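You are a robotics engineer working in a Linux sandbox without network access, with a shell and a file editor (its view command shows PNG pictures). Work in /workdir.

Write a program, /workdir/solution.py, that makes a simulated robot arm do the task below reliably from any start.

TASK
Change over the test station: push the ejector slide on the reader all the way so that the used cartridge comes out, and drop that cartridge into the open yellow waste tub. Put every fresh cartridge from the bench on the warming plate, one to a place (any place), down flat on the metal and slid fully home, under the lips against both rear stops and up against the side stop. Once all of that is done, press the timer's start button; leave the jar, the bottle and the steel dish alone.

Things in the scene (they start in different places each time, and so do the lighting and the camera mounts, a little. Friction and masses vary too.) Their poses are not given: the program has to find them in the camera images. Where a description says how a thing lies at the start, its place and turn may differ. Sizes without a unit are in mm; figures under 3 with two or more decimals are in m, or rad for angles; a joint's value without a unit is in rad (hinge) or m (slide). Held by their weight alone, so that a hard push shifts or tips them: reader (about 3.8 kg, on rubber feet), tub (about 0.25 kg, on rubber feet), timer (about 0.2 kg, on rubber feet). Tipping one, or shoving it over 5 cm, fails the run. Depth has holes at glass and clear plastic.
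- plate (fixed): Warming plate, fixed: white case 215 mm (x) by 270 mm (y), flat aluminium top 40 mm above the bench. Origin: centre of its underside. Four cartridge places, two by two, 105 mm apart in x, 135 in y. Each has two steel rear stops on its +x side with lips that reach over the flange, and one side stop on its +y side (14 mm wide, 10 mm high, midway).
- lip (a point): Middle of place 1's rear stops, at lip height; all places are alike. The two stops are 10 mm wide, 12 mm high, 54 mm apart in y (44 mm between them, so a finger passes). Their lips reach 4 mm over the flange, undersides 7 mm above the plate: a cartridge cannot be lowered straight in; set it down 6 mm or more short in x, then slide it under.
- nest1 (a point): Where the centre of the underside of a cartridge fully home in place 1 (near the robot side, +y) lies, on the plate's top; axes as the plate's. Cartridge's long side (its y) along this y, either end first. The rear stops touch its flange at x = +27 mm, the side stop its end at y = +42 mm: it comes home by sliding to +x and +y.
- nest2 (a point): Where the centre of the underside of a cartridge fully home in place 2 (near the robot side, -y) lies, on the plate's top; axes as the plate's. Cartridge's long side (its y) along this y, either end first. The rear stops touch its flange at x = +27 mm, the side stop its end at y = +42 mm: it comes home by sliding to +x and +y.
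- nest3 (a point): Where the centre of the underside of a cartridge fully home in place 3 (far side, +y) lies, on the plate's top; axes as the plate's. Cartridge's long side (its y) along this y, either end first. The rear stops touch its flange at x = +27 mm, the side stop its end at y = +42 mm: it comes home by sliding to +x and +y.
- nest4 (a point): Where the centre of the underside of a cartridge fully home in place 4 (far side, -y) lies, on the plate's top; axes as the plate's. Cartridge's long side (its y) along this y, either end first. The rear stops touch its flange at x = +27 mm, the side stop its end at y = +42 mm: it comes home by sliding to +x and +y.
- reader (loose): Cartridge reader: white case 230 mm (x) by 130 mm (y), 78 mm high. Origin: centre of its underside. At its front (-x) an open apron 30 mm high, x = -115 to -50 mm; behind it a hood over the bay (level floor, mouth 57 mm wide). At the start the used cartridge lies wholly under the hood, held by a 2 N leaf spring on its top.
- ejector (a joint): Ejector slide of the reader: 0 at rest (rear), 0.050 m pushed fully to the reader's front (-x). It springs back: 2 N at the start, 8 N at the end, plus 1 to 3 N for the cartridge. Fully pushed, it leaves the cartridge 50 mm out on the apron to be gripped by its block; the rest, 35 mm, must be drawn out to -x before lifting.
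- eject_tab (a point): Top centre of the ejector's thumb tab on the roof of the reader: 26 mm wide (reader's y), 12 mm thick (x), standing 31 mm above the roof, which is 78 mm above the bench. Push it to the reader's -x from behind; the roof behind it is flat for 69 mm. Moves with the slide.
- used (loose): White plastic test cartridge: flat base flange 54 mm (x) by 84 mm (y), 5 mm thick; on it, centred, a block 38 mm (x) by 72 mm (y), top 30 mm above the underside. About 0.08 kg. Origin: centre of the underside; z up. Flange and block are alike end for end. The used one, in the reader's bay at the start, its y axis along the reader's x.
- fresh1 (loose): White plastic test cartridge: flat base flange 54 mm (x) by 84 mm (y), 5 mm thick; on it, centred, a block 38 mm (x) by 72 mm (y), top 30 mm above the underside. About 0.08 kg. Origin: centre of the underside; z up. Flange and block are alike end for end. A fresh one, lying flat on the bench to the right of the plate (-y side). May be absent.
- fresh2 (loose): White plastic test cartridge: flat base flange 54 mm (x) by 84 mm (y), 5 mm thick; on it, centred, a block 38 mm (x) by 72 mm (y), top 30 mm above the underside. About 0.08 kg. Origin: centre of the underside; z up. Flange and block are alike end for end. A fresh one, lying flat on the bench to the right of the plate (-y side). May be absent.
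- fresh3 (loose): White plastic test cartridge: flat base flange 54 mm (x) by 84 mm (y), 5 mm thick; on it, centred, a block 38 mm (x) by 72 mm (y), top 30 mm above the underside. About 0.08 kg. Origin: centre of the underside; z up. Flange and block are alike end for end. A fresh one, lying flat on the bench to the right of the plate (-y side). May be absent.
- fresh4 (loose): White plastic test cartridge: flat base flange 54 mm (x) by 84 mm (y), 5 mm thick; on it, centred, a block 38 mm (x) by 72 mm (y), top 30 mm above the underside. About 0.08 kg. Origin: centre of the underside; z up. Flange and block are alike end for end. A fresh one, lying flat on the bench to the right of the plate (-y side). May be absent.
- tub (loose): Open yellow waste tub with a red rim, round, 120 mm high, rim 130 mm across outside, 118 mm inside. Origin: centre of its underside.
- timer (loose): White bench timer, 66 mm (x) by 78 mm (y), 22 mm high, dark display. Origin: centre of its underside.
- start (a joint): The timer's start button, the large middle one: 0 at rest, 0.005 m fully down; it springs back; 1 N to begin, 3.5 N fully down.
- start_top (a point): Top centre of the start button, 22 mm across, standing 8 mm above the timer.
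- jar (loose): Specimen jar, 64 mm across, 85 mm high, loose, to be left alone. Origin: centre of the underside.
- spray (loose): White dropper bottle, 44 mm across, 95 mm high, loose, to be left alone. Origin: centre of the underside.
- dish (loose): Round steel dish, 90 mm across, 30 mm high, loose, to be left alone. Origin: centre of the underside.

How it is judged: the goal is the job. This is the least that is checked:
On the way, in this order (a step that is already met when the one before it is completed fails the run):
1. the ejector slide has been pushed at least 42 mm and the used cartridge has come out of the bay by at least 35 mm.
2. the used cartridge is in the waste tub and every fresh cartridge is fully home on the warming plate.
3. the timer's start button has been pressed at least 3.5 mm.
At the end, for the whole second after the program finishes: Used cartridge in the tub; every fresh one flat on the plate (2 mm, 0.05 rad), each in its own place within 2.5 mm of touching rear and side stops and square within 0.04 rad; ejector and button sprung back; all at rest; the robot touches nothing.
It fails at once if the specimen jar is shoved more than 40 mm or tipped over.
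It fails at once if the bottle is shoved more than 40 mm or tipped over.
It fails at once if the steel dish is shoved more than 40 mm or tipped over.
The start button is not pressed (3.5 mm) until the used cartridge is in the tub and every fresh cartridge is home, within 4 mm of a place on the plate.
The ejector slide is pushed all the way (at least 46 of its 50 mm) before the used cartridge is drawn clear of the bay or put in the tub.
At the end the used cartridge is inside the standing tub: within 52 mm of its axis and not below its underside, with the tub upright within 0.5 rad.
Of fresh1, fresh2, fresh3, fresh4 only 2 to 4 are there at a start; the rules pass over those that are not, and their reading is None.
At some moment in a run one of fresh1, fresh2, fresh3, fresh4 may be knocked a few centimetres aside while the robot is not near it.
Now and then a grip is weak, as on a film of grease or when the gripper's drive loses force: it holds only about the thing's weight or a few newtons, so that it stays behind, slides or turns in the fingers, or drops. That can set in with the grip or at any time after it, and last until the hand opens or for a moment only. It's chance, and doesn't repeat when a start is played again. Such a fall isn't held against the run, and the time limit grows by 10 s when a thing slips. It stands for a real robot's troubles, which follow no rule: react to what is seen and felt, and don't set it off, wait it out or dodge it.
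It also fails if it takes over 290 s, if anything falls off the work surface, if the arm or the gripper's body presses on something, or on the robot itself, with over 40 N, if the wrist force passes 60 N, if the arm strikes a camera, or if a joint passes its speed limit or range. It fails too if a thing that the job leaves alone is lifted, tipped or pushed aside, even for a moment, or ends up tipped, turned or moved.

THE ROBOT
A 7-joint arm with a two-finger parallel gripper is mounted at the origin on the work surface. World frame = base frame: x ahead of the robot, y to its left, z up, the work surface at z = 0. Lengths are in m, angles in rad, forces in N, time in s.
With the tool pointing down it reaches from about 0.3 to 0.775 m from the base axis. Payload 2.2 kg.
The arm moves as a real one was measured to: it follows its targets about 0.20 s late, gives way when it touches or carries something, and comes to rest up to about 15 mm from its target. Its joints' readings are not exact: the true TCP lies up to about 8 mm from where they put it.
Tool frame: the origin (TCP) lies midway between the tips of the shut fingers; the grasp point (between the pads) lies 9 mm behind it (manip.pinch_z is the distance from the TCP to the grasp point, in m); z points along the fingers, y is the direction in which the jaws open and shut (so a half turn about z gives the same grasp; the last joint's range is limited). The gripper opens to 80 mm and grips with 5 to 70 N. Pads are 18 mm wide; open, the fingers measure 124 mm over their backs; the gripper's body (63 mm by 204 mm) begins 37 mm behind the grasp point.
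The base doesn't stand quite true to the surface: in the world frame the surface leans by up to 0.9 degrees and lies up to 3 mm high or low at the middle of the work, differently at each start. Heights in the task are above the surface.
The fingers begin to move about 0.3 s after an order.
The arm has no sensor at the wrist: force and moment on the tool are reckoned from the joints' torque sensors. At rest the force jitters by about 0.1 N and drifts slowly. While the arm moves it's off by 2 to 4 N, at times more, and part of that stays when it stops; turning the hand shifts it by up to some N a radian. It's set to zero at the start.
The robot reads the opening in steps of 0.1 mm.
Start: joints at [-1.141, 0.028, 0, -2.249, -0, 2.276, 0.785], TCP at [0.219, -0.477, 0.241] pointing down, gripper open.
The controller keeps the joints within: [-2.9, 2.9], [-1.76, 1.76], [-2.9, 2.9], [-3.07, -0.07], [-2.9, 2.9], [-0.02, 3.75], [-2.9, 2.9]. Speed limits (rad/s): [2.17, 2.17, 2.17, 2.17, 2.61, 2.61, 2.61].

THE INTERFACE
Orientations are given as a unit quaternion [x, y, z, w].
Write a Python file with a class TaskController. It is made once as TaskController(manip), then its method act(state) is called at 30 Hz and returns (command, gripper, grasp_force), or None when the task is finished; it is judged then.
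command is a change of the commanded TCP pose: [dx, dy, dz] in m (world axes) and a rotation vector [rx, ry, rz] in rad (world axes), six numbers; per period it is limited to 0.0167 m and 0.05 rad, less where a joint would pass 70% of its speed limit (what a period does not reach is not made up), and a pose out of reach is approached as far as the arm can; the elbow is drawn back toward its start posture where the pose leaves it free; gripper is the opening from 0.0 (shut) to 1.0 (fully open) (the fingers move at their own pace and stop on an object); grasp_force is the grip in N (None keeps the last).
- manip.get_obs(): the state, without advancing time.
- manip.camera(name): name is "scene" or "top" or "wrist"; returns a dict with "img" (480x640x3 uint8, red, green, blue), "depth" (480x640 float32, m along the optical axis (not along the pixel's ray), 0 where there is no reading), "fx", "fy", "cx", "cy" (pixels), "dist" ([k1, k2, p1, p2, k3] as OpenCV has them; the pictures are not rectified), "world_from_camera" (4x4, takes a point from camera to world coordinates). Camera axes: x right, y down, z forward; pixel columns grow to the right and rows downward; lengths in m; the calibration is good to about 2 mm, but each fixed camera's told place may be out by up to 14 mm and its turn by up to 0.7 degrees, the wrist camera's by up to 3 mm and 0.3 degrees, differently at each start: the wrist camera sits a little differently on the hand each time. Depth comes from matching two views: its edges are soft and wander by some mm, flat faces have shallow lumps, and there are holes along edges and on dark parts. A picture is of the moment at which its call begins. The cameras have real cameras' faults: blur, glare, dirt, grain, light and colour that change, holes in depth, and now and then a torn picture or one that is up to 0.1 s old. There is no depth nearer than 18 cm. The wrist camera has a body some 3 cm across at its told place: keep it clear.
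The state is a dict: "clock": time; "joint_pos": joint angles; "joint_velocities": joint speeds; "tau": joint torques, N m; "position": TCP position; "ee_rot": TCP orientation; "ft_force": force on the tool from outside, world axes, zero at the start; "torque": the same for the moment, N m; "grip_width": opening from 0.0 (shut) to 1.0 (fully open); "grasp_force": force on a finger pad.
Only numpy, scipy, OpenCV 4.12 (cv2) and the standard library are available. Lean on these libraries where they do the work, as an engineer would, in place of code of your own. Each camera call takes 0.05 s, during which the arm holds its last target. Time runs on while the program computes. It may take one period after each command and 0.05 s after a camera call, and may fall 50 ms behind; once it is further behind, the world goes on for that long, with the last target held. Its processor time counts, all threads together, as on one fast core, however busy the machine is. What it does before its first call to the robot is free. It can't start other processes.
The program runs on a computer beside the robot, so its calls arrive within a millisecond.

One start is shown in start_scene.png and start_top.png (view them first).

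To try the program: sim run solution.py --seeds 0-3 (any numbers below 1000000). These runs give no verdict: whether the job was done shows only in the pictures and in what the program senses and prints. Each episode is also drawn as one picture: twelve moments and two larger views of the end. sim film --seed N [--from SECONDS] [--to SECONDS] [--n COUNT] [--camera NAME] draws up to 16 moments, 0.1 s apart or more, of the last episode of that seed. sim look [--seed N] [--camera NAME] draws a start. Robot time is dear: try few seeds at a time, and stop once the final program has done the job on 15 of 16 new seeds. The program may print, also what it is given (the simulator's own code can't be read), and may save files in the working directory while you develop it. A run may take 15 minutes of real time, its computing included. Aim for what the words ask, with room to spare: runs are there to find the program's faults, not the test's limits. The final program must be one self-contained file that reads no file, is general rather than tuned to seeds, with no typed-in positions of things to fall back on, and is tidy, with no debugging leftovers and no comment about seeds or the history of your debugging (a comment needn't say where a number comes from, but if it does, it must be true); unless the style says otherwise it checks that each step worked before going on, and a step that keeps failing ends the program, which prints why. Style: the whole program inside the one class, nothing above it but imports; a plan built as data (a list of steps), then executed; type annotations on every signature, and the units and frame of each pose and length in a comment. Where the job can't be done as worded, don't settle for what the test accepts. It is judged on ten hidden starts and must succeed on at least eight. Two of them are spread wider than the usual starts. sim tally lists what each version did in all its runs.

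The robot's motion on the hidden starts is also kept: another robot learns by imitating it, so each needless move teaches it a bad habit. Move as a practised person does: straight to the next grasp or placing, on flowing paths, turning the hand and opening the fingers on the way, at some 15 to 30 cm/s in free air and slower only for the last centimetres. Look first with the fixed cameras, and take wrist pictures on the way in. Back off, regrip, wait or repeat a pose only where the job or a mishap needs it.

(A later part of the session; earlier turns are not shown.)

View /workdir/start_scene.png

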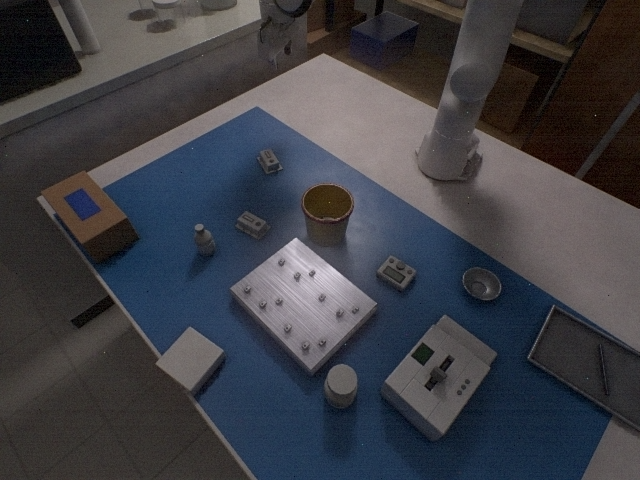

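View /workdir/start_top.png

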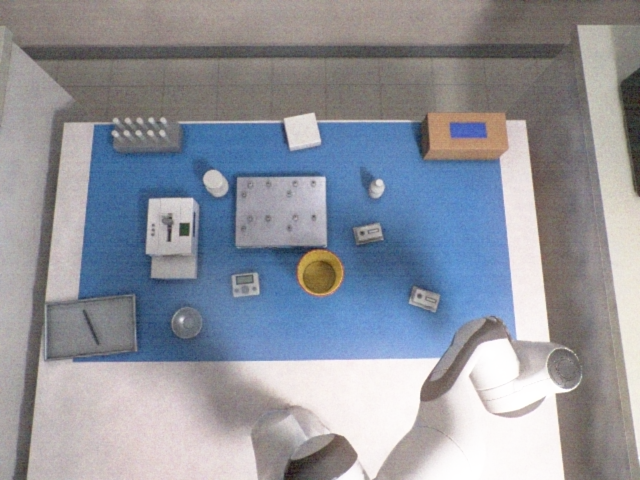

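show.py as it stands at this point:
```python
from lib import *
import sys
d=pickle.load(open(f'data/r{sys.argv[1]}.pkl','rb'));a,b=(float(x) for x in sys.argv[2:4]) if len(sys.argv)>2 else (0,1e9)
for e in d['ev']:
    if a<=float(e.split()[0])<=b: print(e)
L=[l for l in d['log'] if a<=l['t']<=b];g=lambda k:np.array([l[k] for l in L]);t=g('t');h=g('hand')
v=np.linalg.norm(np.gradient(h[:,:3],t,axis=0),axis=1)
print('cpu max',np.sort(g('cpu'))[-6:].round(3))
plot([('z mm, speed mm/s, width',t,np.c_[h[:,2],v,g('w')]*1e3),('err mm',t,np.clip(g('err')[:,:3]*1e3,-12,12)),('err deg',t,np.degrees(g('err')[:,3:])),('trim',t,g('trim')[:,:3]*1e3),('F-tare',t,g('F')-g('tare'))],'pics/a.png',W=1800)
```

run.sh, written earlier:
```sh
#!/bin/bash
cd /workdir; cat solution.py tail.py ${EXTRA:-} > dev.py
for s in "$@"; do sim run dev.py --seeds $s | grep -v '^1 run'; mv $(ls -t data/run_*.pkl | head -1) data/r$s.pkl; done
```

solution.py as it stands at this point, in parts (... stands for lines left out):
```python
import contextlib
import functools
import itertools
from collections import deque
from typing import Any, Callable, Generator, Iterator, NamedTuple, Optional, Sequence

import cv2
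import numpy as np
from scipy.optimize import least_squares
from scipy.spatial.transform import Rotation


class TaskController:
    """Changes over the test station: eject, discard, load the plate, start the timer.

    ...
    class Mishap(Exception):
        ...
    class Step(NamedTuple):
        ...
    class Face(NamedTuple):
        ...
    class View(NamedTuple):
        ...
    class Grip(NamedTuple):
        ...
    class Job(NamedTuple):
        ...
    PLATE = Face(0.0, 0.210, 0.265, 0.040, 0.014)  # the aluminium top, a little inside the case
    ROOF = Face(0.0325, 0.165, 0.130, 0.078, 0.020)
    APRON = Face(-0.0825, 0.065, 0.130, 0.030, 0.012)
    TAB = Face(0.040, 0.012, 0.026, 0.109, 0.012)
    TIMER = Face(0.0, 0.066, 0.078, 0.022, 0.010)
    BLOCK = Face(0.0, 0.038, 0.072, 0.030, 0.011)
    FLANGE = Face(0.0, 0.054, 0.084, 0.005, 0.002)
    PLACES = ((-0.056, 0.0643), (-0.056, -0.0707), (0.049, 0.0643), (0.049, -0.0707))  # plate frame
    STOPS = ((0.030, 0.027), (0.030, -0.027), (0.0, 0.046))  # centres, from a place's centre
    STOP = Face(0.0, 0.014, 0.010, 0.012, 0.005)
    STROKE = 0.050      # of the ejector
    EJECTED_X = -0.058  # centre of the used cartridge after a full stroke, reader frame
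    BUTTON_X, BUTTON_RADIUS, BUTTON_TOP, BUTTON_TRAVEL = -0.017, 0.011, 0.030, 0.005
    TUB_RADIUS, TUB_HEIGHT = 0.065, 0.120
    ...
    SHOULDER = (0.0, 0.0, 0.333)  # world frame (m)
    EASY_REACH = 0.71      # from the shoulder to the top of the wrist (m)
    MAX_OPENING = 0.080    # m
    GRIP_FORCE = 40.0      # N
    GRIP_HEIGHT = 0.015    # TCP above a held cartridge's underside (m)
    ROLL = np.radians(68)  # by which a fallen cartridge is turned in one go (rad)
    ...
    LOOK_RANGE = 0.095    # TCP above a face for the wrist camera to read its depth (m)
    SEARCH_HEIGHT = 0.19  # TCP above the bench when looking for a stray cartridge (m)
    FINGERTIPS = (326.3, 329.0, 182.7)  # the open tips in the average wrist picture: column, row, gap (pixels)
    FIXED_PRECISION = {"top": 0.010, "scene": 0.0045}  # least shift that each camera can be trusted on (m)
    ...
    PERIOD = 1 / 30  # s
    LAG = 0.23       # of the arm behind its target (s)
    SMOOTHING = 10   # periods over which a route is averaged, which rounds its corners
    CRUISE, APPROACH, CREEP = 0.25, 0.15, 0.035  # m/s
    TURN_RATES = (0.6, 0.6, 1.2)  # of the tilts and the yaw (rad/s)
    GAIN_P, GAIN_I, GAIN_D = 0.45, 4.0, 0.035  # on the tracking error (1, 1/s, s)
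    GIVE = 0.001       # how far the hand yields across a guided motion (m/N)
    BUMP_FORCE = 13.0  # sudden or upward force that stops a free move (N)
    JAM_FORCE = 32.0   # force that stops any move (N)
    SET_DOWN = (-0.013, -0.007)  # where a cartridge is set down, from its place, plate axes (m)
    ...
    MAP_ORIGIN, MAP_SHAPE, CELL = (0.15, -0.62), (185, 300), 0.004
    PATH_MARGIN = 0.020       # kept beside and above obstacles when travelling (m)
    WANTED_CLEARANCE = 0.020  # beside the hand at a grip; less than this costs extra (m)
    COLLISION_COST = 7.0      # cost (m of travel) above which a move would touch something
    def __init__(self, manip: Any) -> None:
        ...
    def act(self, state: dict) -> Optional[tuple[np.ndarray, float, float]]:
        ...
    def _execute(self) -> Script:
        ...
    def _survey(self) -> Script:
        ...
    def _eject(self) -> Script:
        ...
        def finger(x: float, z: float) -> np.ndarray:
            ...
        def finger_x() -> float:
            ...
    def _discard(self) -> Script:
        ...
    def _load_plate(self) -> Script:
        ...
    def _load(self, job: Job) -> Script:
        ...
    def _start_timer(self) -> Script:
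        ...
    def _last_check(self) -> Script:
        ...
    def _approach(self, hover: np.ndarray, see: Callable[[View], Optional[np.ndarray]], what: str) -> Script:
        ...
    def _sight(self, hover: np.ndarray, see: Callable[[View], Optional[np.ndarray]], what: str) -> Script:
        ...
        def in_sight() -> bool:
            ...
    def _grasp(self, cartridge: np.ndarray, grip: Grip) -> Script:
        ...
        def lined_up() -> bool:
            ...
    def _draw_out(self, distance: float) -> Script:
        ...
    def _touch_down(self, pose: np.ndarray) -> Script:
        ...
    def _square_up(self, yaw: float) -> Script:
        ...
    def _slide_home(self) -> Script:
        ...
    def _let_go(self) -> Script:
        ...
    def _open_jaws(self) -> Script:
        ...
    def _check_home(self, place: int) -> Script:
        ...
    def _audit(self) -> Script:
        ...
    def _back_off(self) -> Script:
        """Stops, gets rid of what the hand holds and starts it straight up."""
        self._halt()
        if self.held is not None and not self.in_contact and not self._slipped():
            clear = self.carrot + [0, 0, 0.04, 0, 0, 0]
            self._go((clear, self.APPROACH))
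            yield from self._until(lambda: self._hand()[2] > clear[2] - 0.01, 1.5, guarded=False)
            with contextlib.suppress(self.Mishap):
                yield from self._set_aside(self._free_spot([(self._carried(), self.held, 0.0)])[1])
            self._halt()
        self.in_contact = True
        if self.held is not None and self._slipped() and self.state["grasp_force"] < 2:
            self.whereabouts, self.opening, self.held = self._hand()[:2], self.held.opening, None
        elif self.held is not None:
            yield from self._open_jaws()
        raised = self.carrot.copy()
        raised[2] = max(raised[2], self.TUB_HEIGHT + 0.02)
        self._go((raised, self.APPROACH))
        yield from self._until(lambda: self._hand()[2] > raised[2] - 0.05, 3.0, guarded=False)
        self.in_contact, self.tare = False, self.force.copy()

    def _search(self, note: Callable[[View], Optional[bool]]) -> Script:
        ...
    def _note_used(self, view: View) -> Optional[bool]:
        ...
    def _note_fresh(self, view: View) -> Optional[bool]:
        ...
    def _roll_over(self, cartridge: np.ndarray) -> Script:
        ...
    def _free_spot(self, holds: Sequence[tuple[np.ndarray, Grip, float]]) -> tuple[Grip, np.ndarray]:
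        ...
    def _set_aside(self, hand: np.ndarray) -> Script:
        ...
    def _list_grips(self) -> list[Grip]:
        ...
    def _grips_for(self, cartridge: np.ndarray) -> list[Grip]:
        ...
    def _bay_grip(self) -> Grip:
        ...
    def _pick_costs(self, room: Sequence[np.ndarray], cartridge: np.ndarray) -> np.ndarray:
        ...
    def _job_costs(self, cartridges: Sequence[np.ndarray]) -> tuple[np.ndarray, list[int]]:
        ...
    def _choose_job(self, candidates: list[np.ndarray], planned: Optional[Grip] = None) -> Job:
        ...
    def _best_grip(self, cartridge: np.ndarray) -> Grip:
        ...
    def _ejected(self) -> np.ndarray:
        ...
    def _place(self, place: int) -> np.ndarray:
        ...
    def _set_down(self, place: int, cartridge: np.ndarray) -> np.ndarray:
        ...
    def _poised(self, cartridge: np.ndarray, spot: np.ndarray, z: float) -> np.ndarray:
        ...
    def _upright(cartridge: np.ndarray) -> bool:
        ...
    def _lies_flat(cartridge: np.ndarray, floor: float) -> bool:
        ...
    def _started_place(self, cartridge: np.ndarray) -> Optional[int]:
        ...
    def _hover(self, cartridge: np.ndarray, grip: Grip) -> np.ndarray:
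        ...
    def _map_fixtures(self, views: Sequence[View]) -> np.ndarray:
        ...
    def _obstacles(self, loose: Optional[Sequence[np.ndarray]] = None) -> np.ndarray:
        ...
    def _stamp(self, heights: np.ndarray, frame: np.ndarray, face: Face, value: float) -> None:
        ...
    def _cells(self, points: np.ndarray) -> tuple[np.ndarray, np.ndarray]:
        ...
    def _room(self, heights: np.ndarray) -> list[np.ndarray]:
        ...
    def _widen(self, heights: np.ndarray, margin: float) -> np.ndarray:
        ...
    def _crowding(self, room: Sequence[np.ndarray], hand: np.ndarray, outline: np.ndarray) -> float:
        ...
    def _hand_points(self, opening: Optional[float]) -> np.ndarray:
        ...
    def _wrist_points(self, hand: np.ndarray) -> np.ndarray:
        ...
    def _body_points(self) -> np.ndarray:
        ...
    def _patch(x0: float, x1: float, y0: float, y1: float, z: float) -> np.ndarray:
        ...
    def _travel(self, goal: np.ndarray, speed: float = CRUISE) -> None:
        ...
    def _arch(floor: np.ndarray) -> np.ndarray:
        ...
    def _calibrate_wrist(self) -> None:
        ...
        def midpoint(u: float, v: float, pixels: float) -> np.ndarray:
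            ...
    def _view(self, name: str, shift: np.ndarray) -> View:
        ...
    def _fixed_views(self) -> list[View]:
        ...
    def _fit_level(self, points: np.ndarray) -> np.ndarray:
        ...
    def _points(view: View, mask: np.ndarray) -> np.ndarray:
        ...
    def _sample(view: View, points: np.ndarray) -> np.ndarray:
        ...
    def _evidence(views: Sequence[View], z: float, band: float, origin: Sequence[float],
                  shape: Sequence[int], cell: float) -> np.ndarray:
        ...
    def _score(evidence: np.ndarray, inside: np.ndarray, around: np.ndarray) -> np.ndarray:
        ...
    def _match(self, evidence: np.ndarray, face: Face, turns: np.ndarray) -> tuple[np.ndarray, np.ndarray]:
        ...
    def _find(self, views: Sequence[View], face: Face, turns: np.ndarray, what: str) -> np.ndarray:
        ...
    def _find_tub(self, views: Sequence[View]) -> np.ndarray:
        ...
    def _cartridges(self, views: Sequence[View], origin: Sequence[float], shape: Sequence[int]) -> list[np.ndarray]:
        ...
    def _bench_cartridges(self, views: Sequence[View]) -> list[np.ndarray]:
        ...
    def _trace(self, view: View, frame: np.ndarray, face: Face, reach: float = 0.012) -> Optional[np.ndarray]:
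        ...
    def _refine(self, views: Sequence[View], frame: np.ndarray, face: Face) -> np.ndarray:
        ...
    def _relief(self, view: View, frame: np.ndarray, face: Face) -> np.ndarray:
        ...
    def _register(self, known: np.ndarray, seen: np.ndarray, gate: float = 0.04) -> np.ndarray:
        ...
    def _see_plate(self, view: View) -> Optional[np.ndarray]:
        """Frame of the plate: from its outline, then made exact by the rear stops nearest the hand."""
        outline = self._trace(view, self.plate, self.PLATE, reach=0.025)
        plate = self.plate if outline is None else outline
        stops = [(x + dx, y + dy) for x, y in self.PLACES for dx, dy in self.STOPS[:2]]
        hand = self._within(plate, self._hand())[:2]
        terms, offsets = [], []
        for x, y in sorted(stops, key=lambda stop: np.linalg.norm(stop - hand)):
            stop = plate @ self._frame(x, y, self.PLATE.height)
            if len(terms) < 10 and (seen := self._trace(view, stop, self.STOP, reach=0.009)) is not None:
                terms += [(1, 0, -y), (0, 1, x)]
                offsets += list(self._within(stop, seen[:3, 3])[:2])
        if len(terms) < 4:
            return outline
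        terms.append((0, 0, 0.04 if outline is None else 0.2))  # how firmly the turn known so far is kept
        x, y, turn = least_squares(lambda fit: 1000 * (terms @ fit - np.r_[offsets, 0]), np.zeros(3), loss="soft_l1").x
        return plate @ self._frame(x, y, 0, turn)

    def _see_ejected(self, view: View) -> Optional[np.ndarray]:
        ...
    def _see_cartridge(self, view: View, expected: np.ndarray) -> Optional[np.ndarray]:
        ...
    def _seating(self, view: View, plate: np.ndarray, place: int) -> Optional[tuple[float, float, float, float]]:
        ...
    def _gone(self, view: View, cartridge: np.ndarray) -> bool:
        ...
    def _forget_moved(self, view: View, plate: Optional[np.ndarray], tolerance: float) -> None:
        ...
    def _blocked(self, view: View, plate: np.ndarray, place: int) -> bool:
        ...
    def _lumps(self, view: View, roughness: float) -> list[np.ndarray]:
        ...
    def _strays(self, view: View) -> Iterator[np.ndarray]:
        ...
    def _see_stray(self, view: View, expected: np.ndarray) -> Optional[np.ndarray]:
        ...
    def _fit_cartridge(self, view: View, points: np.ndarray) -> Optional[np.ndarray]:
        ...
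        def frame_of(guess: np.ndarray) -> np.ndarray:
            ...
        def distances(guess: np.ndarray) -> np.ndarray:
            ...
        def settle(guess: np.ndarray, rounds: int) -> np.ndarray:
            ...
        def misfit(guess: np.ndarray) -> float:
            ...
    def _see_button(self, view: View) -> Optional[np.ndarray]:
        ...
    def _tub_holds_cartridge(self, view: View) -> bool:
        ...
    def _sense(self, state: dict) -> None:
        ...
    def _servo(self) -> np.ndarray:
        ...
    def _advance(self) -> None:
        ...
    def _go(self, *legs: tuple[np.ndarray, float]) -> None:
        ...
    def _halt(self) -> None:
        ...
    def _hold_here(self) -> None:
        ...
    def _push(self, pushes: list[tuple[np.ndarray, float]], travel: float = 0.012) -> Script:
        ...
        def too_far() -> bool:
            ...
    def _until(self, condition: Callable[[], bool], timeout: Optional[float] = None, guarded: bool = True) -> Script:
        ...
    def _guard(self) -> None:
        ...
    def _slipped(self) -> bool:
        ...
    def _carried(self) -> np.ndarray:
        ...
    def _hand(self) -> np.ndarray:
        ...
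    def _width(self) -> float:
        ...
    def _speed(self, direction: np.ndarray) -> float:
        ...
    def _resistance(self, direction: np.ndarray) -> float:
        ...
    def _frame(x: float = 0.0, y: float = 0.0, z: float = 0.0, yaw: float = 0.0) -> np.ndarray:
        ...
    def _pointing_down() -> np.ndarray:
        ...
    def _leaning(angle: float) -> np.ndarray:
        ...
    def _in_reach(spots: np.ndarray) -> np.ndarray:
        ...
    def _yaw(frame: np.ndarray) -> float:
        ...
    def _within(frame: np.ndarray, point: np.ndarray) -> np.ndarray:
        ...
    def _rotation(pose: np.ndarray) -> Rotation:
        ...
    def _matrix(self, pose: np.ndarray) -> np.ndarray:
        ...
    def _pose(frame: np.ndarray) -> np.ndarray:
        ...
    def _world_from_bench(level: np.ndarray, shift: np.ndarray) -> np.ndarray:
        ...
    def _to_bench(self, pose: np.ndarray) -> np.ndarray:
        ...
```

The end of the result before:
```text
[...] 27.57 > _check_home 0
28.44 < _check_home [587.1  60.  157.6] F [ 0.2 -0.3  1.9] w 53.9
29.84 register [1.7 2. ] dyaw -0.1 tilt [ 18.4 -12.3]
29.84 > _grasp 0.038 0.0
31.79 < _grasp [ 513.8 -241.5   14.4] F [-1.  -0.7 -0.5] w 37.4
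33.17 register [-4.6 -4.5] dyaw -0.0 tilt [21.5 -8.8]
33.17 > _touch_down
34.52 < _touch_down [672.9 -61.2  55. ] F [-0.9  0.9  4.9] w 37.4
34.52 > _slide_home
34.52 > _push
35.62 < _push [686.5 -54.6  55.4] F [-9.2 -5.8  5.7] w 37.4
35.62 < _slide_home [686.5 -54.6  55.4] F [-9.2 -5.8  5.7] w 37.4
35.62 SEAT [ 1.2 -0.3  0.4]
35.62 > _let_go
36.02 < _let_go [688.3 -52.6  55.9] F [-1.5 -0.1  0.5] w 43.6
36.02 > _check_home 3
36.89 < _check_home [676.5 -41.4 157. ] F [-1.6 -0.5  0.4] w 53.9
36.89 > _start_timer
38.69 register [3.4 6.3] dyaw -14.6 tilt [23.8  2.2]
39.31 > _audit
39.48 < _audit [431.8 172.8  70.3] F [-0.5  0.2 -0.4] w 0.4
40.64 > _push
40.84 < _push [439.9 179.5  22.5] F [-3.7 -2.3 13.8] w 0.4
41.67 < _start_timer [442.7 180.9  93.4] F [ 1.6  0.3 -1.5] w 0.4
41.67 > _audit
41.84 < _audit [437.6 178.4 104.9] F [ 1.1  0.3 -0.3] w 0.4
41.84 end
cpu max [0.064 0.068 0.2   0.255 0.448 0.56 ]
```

```bash
cd /workdir && cat > skew.py <<'E'

Logged=TaskController
class TaskController(Logged):
    def __init__(s,m):
        super().__init__(m);s.plan[1:3]=[];s.plan=s.plan[:2];s.hid=0
    def _touch_down(s,pose):
        s.hid+=1
        if s.hid<=2: pose=pose+[-.003,0,0,0,0,.12 if s.hid==1 else -.17]
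        yield from super()._touch_down(pose)
E
EXTRA=skew.py ./run.sh 5; python3 show.py 5 | grep -v -e see_plate -e 'trace PLATE'| cut -c1-170 | head -120
```

```text
seed 5: ran (43.49 s, 1.24 s of it while the program computed)
  peaks (forces smoothed over 0.04 s; joint_speed as a share of its limit): {'wrist_N': 12.08, 'joint_speed': 0.42}
  printed:
    4.1 s, load the warming plate, try 1: the cartridge slipped out of the grip
    14.2 s, load the warming plate, try 2: the cartridge is off by x -3.2, y -2.3, z -0.0 mm and 0.103 rad
    29.8 s, load the warming plate, try 3: the cartridge is off by x -5.7, y -1.0, z -0.0 mm and -0.156 rad
    34.6 s, load the warming plate, try 4: the cartridge slipped out of the grip
    Done: used cartridge in the tub, 2 fresh ones home, timer started.
seed 5 drawn, picture: /workdir/pics/film_108_5.png
1.68   trace BLOCK [1.1 3.7] 3.7 z 1.5 h [ 374. -356.  153.]
1.76   trace BLOCK [1.5 3.5] 3.3 z 1.5 h [ 389. -345.  145.]
1.76 register [ 2.5 -5.1] dyaw 0.7 tilt [ 13.6 -16.1]
1.76 > _grasp 0.038 0.0
3.67 < _grasp [ 429.2 -324.9   14.3] F [-0.1  0.1 -1.4] w 37.6
4.14 > _back_off
4.94 < _back_off [ 444.3 -331.    94.4] F [0. 0. 0.] w 45.8
4.94 > _search
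5.54   trace BLOCK [-0.1 -0.4] 0.9 z 1.7 h [ 434. -323.  183.]
5.54   FIT 444 [ 437. -329.   30.] (array([ 437.6, -326. ,    0. ]), array([0., 0., 1.]), 167)
5.54 < _search [ 433.8 -322.8  183. ] F [ 0.5 -1.4 -0.6] w 79.6
5.54   trace BLOCK [-0.2 -0.3] 4.3 z 1.7 h [ 434. -323.  183.]
5.77   trace BLOCK [0.1 0.1] 3.5 z 1.8 h [ 433. -322.  194.]
5.77 register [-0.2 -0.1] dyaw -1.4 tilt [ 14.1 -16.1]
5.77 > _grasp 0.038 0.0
7.88 < _grasp [ 438.9 -327.    14.2] F [-1.6 -0.7 -1.3] w 37.6
10.23 register [2.5 8. ] dyaw 1.9 tilt [22.7 -2.1]
10.23 > _touch_down
11.58 < _touch_down [568.4  76.6  54.8] F [-1.1  0.4  3.5] w 37.4
11.58 > _slide_home
11.58 > _push
12.42 < _push [581.1  80.3  54.9] F [-8.7 -6.1  5.5] w 37.6
12.42 < _slide_home [581.1  80.3  54.9] F [-8.7 -6.1  5.5] w 37.6
12.42 SEAT [-2.4 -3.1 -0.1]
12.42 > _let_go
12.82 < _let_go [582.1  82.3  54.8] F [-2.2 -0.6 -0.1] w 43.6
12.82 > _check_home 0
13.68   trace BLOCK [-3.1 -2. ] 6.1 z 6.6 h [585.  59. 157.]
13.77   trace BLOCK [-3.2 -2.1] 6.3 z 6.6 h [581.  52. 173.]
13.85   trace BLOCK [-3.5 -2.1] 6.1 z 6.6 h [578.  46. 184.]
13.93   trace BLOCK [-3.3 -2.4] 5.7 z 6.7 h [575.  44. 188.]
14.02   trace BLOCK [-3.3 -2. ] 5.6 z 6.8 h [574.  44. 189.]
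14.10   trace BLOCK [-3.2 -2.3] 5.9 z 6.8 h [573.  44. 188.]
14.18 !! _check_home the cartridge is off by x -3.2, y -2.3, z -0.0 mm and 0.103 rad
14.18 > _back_off
14.18 < _back_off [572.8  44.2 187.9] F [0. 0. 0.] w 53.9
14.18 > _search
14.72   trace BLOCK [0.2 0.1] -0.9 z 7.0 h [575.  74. 193.]
14.72   FIT 414 [580.  77.  70.] (array([580.2,  80.7,  40. ]), array([0., 0., 1.]), 5)
14.72 < _search [575.1  73.9 192.6] F [-1.   0.1 -0. ] w 72.9
14.72   trace BLOCK [-0.3  0.2] 0.4 z 7.0 h [575.  74. 193.]
14.72   FIT 424 [581.  77.  70.] (array([580.4,  80.6,  40. ]), array([0., 0., 1.]), 5)
15.04   trace BLOCK [-0.2  0. ] 0.5 z 7.0 h [580.  83. 191.]
15.04   FIT 430 [581.  77.  70.] (array([580.3,  80.4,  40. ]), array([0., 0., 1.]), 4)
15.04 register [ 0.1 -0.5] dyaw -0.0 tilt [23.2 -3. ]
15.04 > _grasp 0.038 0.16
17.12 < _grasp [580.6  81.3  55.8] F [ 0.4 -0.6  0.8] w 37.4
17.88 > _slide_home
17.88 > _push
18.82 < _push [584.6  82.5  56.6] F [-7.1 -6.4  5.3] w 37.4
18.82 < _slide_home [584.6  82.5  56.6] F [-7.1 -6.4  5.3] w 37.4
18.82 SEAT [ 0.7 -0.7  1.7]
18.82 > _let_go
19.22 < _let_go [585.2  83.7  56.7] F [-0.7 -0.4 -0.2] w 43.6
19.22 > _check_home 0
20.08   trace BLOCK [ 0.2 -1. ] -0.2 z 5.9 h [588.  60. 158.]
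20.08 < _check_home [588.2  60.1 158.3] F [-0.2 -0.1  0.1] w 53.9
21.90   trace BLOCK [ 0.9 -2. ] 2.6 z 2.4 h [ 545. -309.  135.]
21.98   trace BLOCK [ 0.6 -1.9] 3.1 z 2.2 h [ 543. -329.  132.]
21.98 register [-3.6 -6. ] dyaw -1.5 tilt [ 15.5 -16.1]
21.98 > _grasp 0.038 0.0
23.93 < _grasp [ 539.  -377.7   14.8] F [-0.6 -1.3  0.1] w 37.4
25.85   trace BLOCK None h [660. -75. 134.]
25.85 register [0.3 2.4] dyaw 0.2 tilt [21.8 -8.6]
25.85 > _touch_down
27.13 < _touch_down [669.4 -60.9  55.5] F [-1.6  0.3  5.4] w 37.4
27.13 > _slide_home
27.13 > _push
28.00 < _push [680.7 -54.6  55.8] F [-9.2 -5.8  5.1] w 37.4
28.00 < _slide_home [680.7 -54.6  55.8] F [-9.2 -5.8  5.1] w 37.4
28.00 SEAT [-4.7 -0.5  0.8]
28.00 > _let_go
28.40 < _let_go [682.5 -53.1  56.3] F [-1.7 -1.1  0.8] w 43.6
28.40 > _check_home 3
29.27   trace BLOCK [-5.6 -1.6] -8.6 z 5.9 h [671. -42. 157.]
29.35   trace BLOCK [-5.6 -1.5] -9.1 z 5.8 h [664. -35. 174.]
29.43   trace BLOCK [-5.6 -0.8] -8.9 z 6.1 h [658. -30. 184.]
29.52   trace BLOCK [-5.4 -0.8] -9.1 z 6.2 h [654. -27. 189.]
29.60   trace BLOCK [-5.4 -1.4] -8.8 z 6.3 h [651. -27. 189.]
29.68   trace BLOCK [-5.7 -1. ] -8.9 z 6.5 h [650. -27. 188.]
29.77 !! _check_home the cartridge is off by x -5.7, y -1.0, z -0.0 mm and -0.156 rad
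29.77 > _back_off
29.77 < _back_off [649.4 -27.4 187. ] F [0. 0. 0.] w 53.9
29.77 > _search
30.37   trace BLOCK [ 0.5 -1. ] -0.2 z 4.5 h [674. -54. 194.]
30.37   trace BLOCK [-0.2  0. ] -0.3 z 5.9 h [674. -54. 194.]
30.37   FIT 419 [679. -58.  70.] (array([679.7, -55.5,  40. ]), array([0., 0., 1.]), 169)
30.37 < _search [673.7 -53.6 193.7] F [ 1.1  1.  -0.1] w 78.0
30.37   trace BLOCK [-0.1  0.3] -0.5 z 5.8 h [674. -54. 194.]
30.37   FIT 432 [679. -59.  70.] (array([679.7, -55.4,  40. ]), array([0., 0., 1.]), 169)
30.65   trace BLOCK [-0.3  0.4] -1.0 z 5.8 h [684. -58. 185.]
30.65   FIT 445 [679. -59.  69.] (array([679.8, -55.7,  40. ]), array([0., 0., 1.]), 170)
30.65 register [0.2 0.1] dyaw -0.2 tilt [22.  -8.8]
30.65 > _grasp 0.038 0.0
32.76 < _grasp [679.8 -55.8  56. ] F [-0.9 -0.5 -0.3] w 37.4
33.56 > _slide_home
33.56 > _push
34.62 !! _push the cartridge slipped out of the grip
34.62 !! _slide_home the cartridge slipped out of the grip
34.62 > _back_off
35.79 < _back_off [694.5 -38.7  96.4] F [0. 0. 0.] w 61.9
35.79 > _search
36.39   trace BLOCK [ 1.5 -1. ] -0.5 z 4.4 h [686. -39. 183.]
36.39   trace BLOCK [ 0.  -0.2] -0.0 z 5.8 h [686. -39. 183.]
36.39   FIT 437 [680. -58.  70.] (array([680.1, -54.8,  40. ]), array([0., 0., 1.]), 178)
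36.39 < _search [686.1 -38.7 183.4] F [-0.2 -0.3  1.3] w 79.6
36.39   trace BLOCK [ 0.2 -0.4] 0.2 z 5.8 h [686. -39. 183.]
36.39   FIT 447 [680. -58.  70.] (array([680.1, -54.7,  40. ]), array([0., 0., 1.]), 178)
36.69   trace BLOCK [ 0.  -0.4] -0.4 z 5.9 h [685. -39. 193.]
36.69   FIT 449 [680. -57.  70.] (array([680. , -54.7,  40. ]), array([0., 0., 1.]), 178)
36.69 register [0.5 0.2] dyaw 0.1 tilt [22.4 -8.5]
36.69 > _grasp 0.038 0.16
39.00 < _grasp [678.7 -54.5  55.1] F [-1.3 -1.1 -1.3] w 37.4
40.00 > _slide_home
40.00 > _push
40.60 < _push [685.4 -54.4  55.1] F [-9.4 -6.4  5.1] w 37.4
40.60 < _slide_home [685.4 -54.4  55.1] F [-9.4 -6.4  5.1] w 37.4
40.60 SEAT [ 0.3 -0.1  0.1]
40.60 > _let_go
41.00 < _let_go [685.6 -53.3  55.1] F [-1.8 -2.1  0.5] w 43.6
```

```bash
cd /workdir && awk 'length>120{print FILENAME": "FNR}' solution.py; python3 - <<'E'
import ast,re
src=open('solution.py').read();t=ast.parse(src)
print([type(n).__name__ for n in t.body])
C=t.body[-1]
for n in ast.walk(t):
    if isinstance(n,ast.FunctionDef):
        if n.returns is None or any(a.annotation is None and a.arg!='self' for a in n.args.args): print('annot',n.name)
        if len(re.findall(r'\b'+n.name+r'\b',src))<2: print('unused',n.name)
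for name in set(re.findall(r'\b[A-Z][A-Z_]{2,}\b',src))|set(re.findall(r'self\.(\w+)',src))|{'contextlib','functools','itertools','deque','Any','Callable','Iterator','Sequence','least_squares'}:
    if len(re.findall(r'\b'+name+r'\b',src))<2: print('once',name)
E
grep -n -i -E 'seed|debug|todo|open\(|print' solution.py; cp solution.py v_final1.py; sim run solution.py --seeds 200-203
```

```text
['Import', 'Import', 'Import', 'ImportFrom', 'ImportFrom', 'Import', 'Import', 'ImportFrom', 'ImportFrom', 'ClassDef']
unused __init__
unused act
once WARP_INVERSE_MAP
once MORPH_OPEN
once BORDER_CONSTANT
once MORPH_ELLIPSE
176:                    print(f"{self.state['clock']:.1f} s, {step.name}, try {attempt}: {mishap}")
179:                print(f"Giving up: could not {step.name} in {step.tries} tries.")
181:        print(f"Done: used cartridge in the tub, {len(self.filled)} fresh ones home, timer started.")
seed 200: ran (58.43 s, 0.26 s of it while the program computed)
  peaks (forces smoothed over 0.04 s; joint_speed as a share of its limit): {'wrist_N': 17.24, 'joint_speed': 0.53}
  printed:
    10.3 s, drop the used cartridge in the tub, try 1: the cartridge slipped out of the grip
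    Done: used cartridge in the tub, 4 fresh ones home, timer started.
seed 201: ran (49.9 s, 0.17 s of it while the program computed)
  peaks (forces smoothed over 0.04 s; joint_speed as a share of its limit): {'wrist_N': 17.46, 'joint_speed': 0.69}
  printed:
    16.7 s, load the warming plate, try 1: the cartridge slipped out of the grip
    Done: used cartridge in the tub, 3 fresh ones home, timer started.
seed 202: ran (44.39 s, 0.09 s of it while the program computed)
  peaks (forces smoothed over 0.04 s; joint_speed as a share of its limit): {'wrist_N': 16.22, 'joint_speed': 0.45}
  printed:
    Done: used cartridge in the tub, 3 fresh ones home, timer started.
seed 203: ran (50.18 s, 0.53 s of it while the program computed)
  peaks (forces smoothed over 0.04 s; joint_speed as a share of its limit): {'wrist_N': 16.76, 'joint_speed': 0.59}
  printed:
    38.5 s, load the warming plate, try 1: the cartridge did not meet the plate
    Done: used cartridge in the tub, 2 fresh ones home, timer started.
seed 200 drawn, picture: /workdir/pics/film_112_200.png
seed 201 drawn, picture: /workdir/pics/film_112_201.png
seed 202 drawn, picture: /workdir/pics/film_112_202.png
seed 203 drawn, picture: /workdir/pics/film_112_203.png
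4 run
```

View /workdir/pics/film_112_200.png

View /workdir/pics/film_112_201.png

View /workdir/pics/film_112_202.png

View /workdir/pics/film_112_203.png

```bash
cd /workdir && sim tally | tail -4; sim film --seed 203 --from 33 --to 40.5 --n 16 --camera wrist
```

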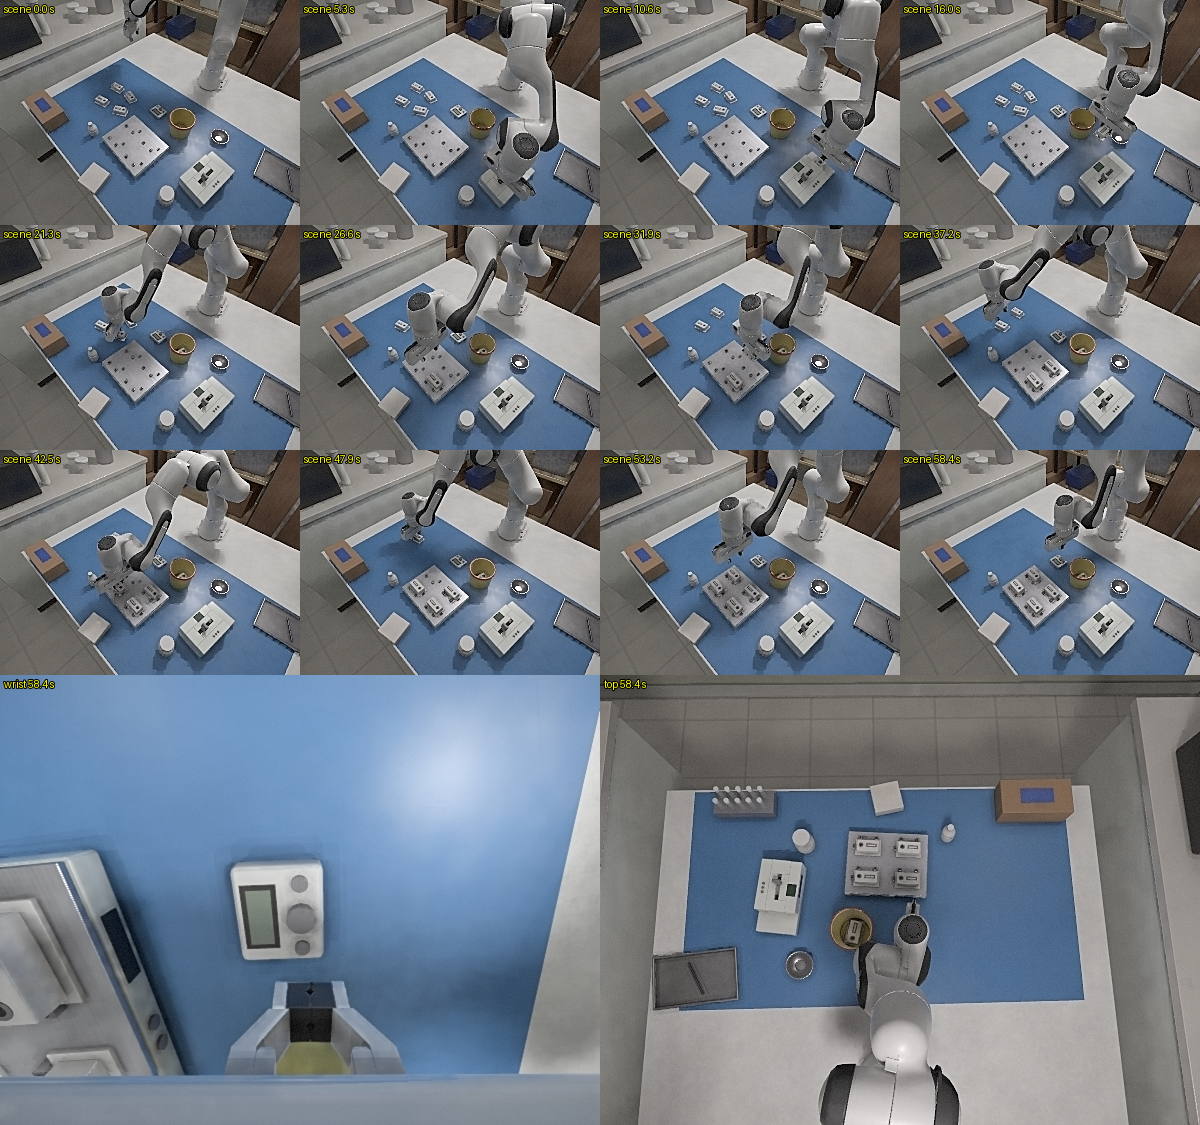

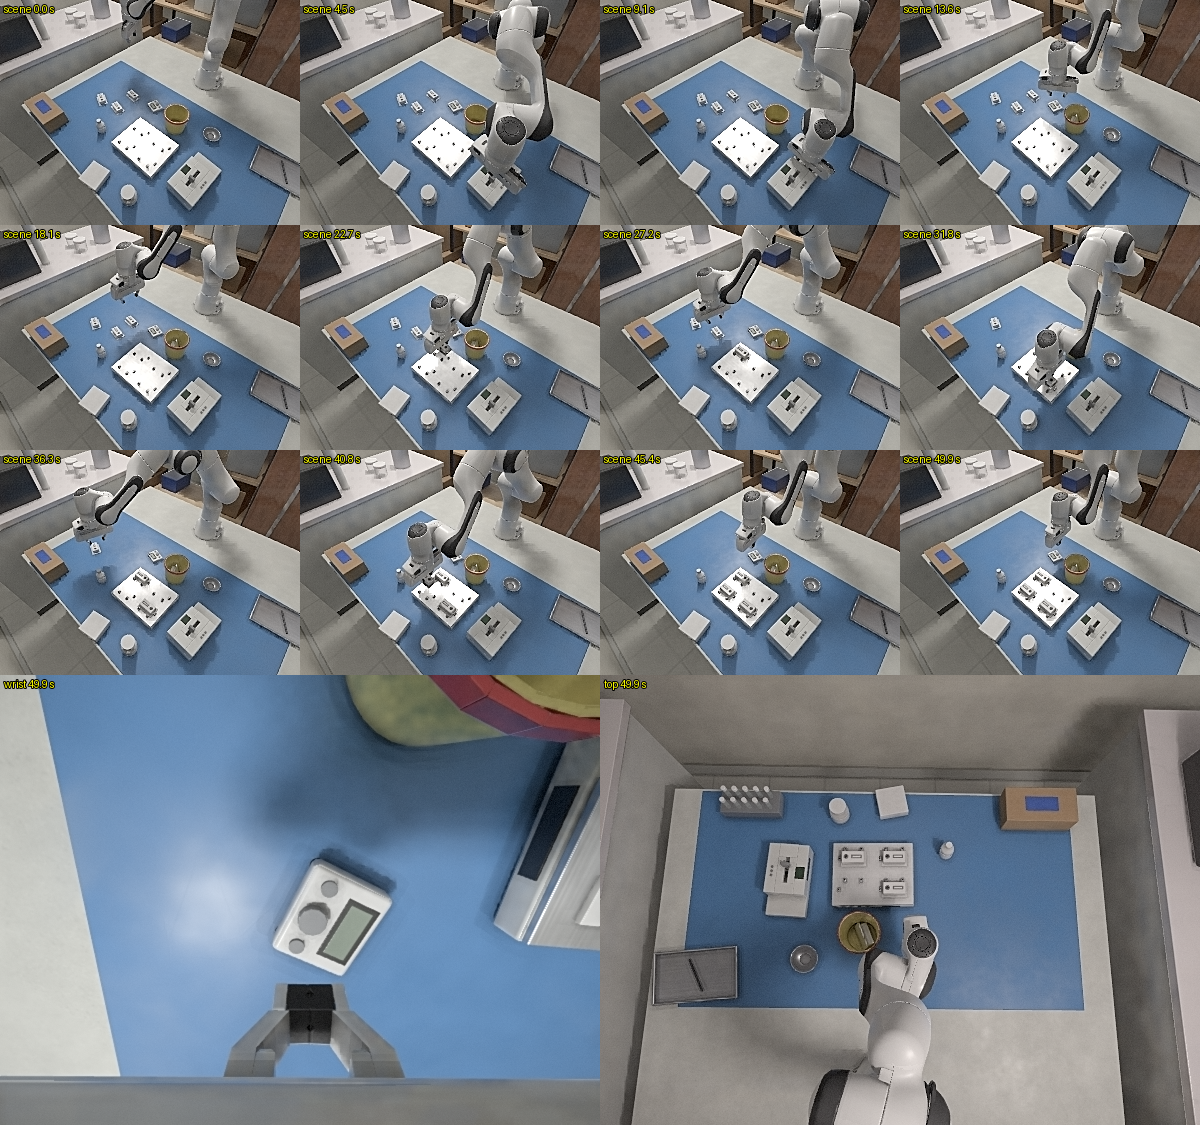

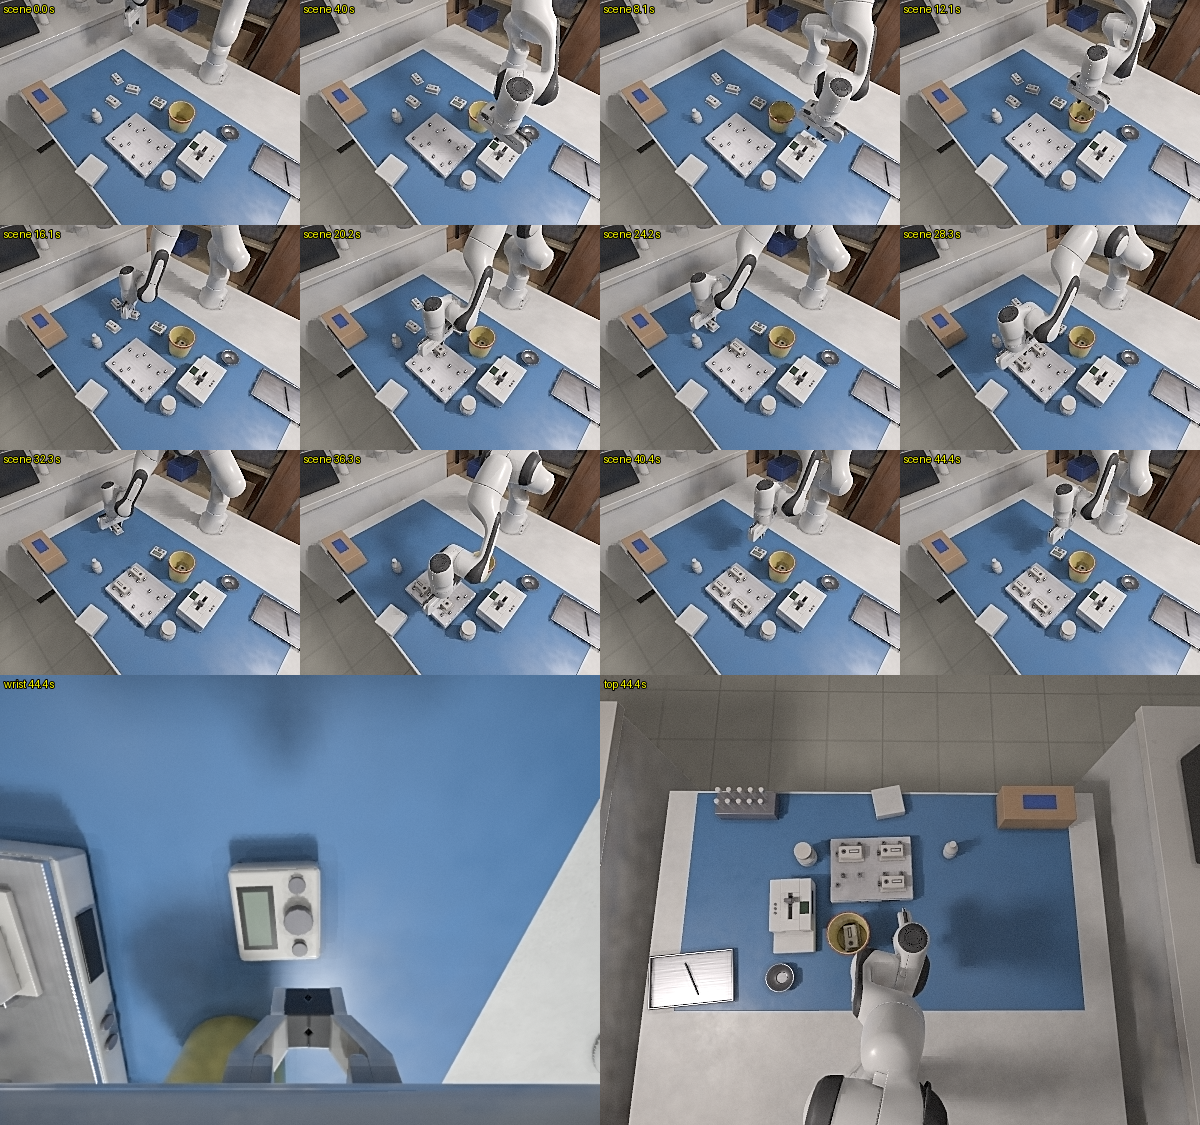

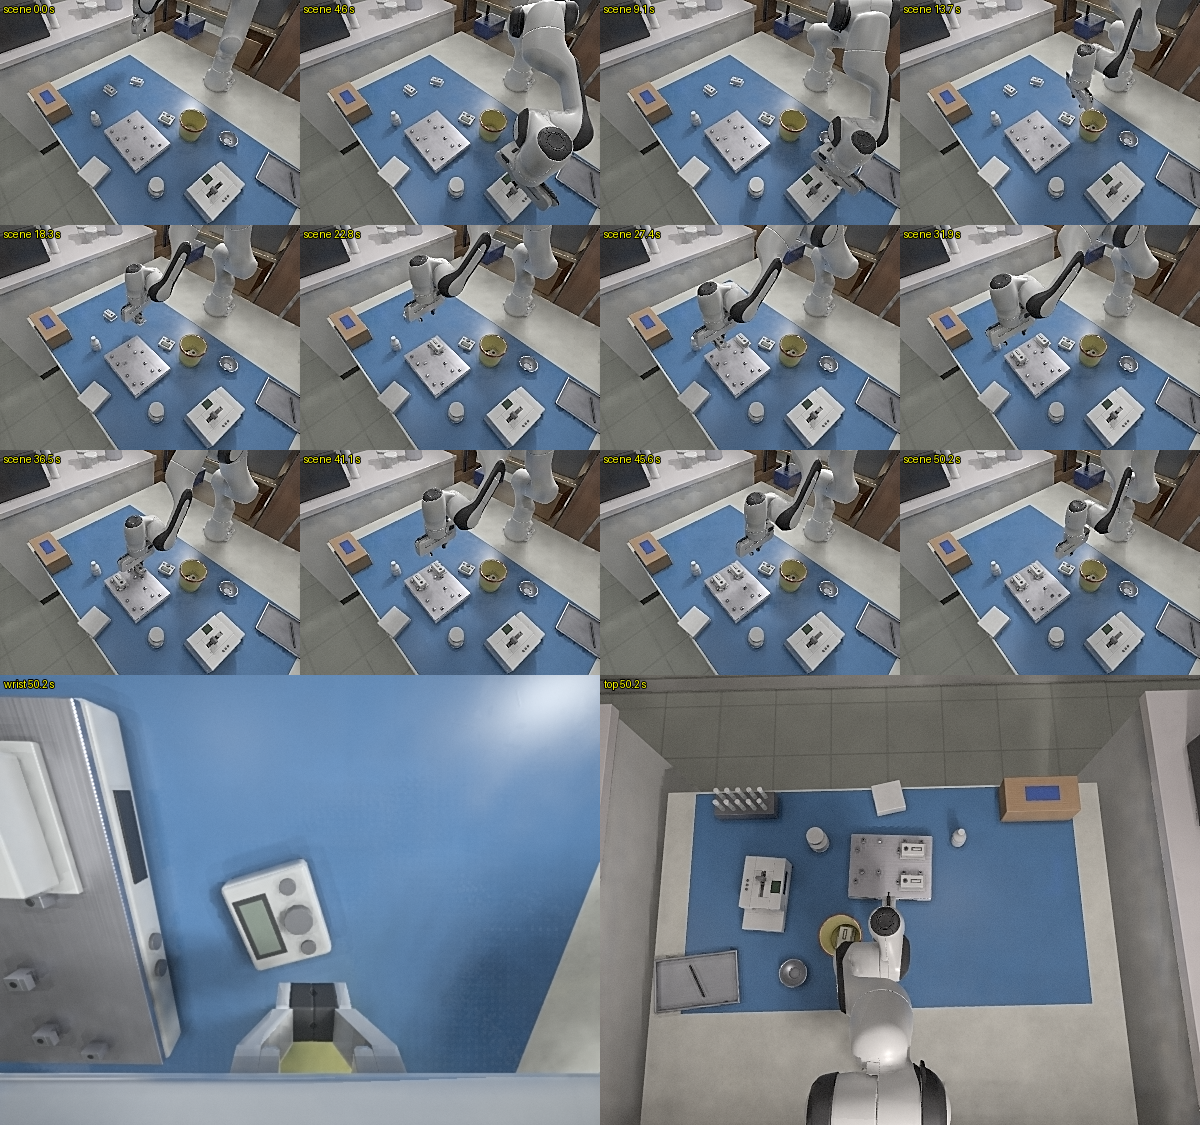

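```text
version 19, dev.py: 1 runs, on seeds 5; peak wrist force 60 N, highest fall 9 mm, largest shift of a thing to be left alone 0 mm
version 20, dev.py: 1 runs, on seeds 5; peak wrist force 27 N, highest fall 1 mm, largest shift of a thing to be left alone 0 mm
version 21, dev.py: 1 runs, on seeds 5; peak wrist force 12 N, highest fall 0 mm, largest shift of a thing to be left alone 0 mm
version 22, solution.py as it stands: 4 runs, on seeds 200-203; peak wrist force 18 N, highest fall 86 mm, largest shift of a thing to be left alone 0 mm
picture: /workdir/pics/part_5_203.png
```

View /workdir/pics/part_5_203.png

```bash
cd /workdir && sim film --seed 203 --from 20.5 --to 33 --n 16 --camera top
```

View /workdir/pics/part_6_203.png

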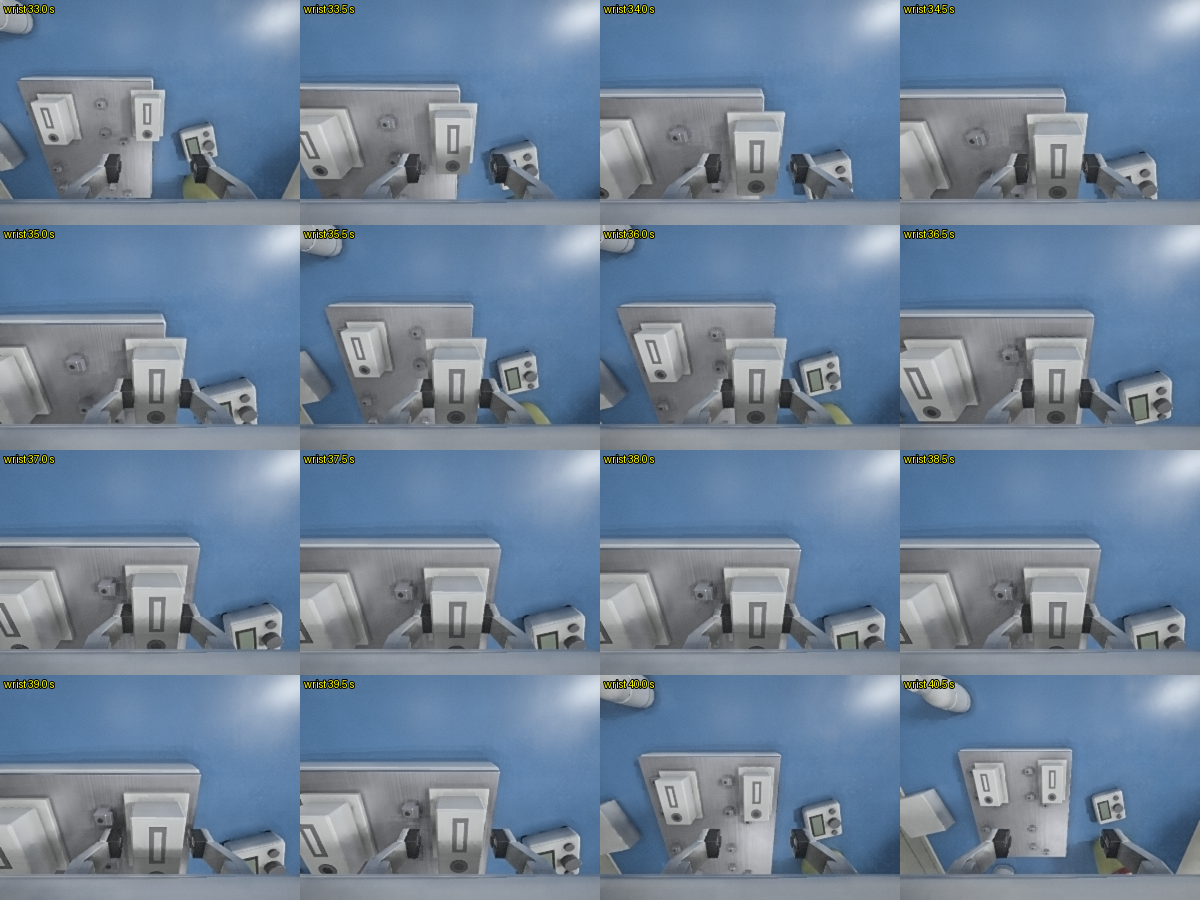

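```text
picture: /workdir/pics/part_6_203.png
```

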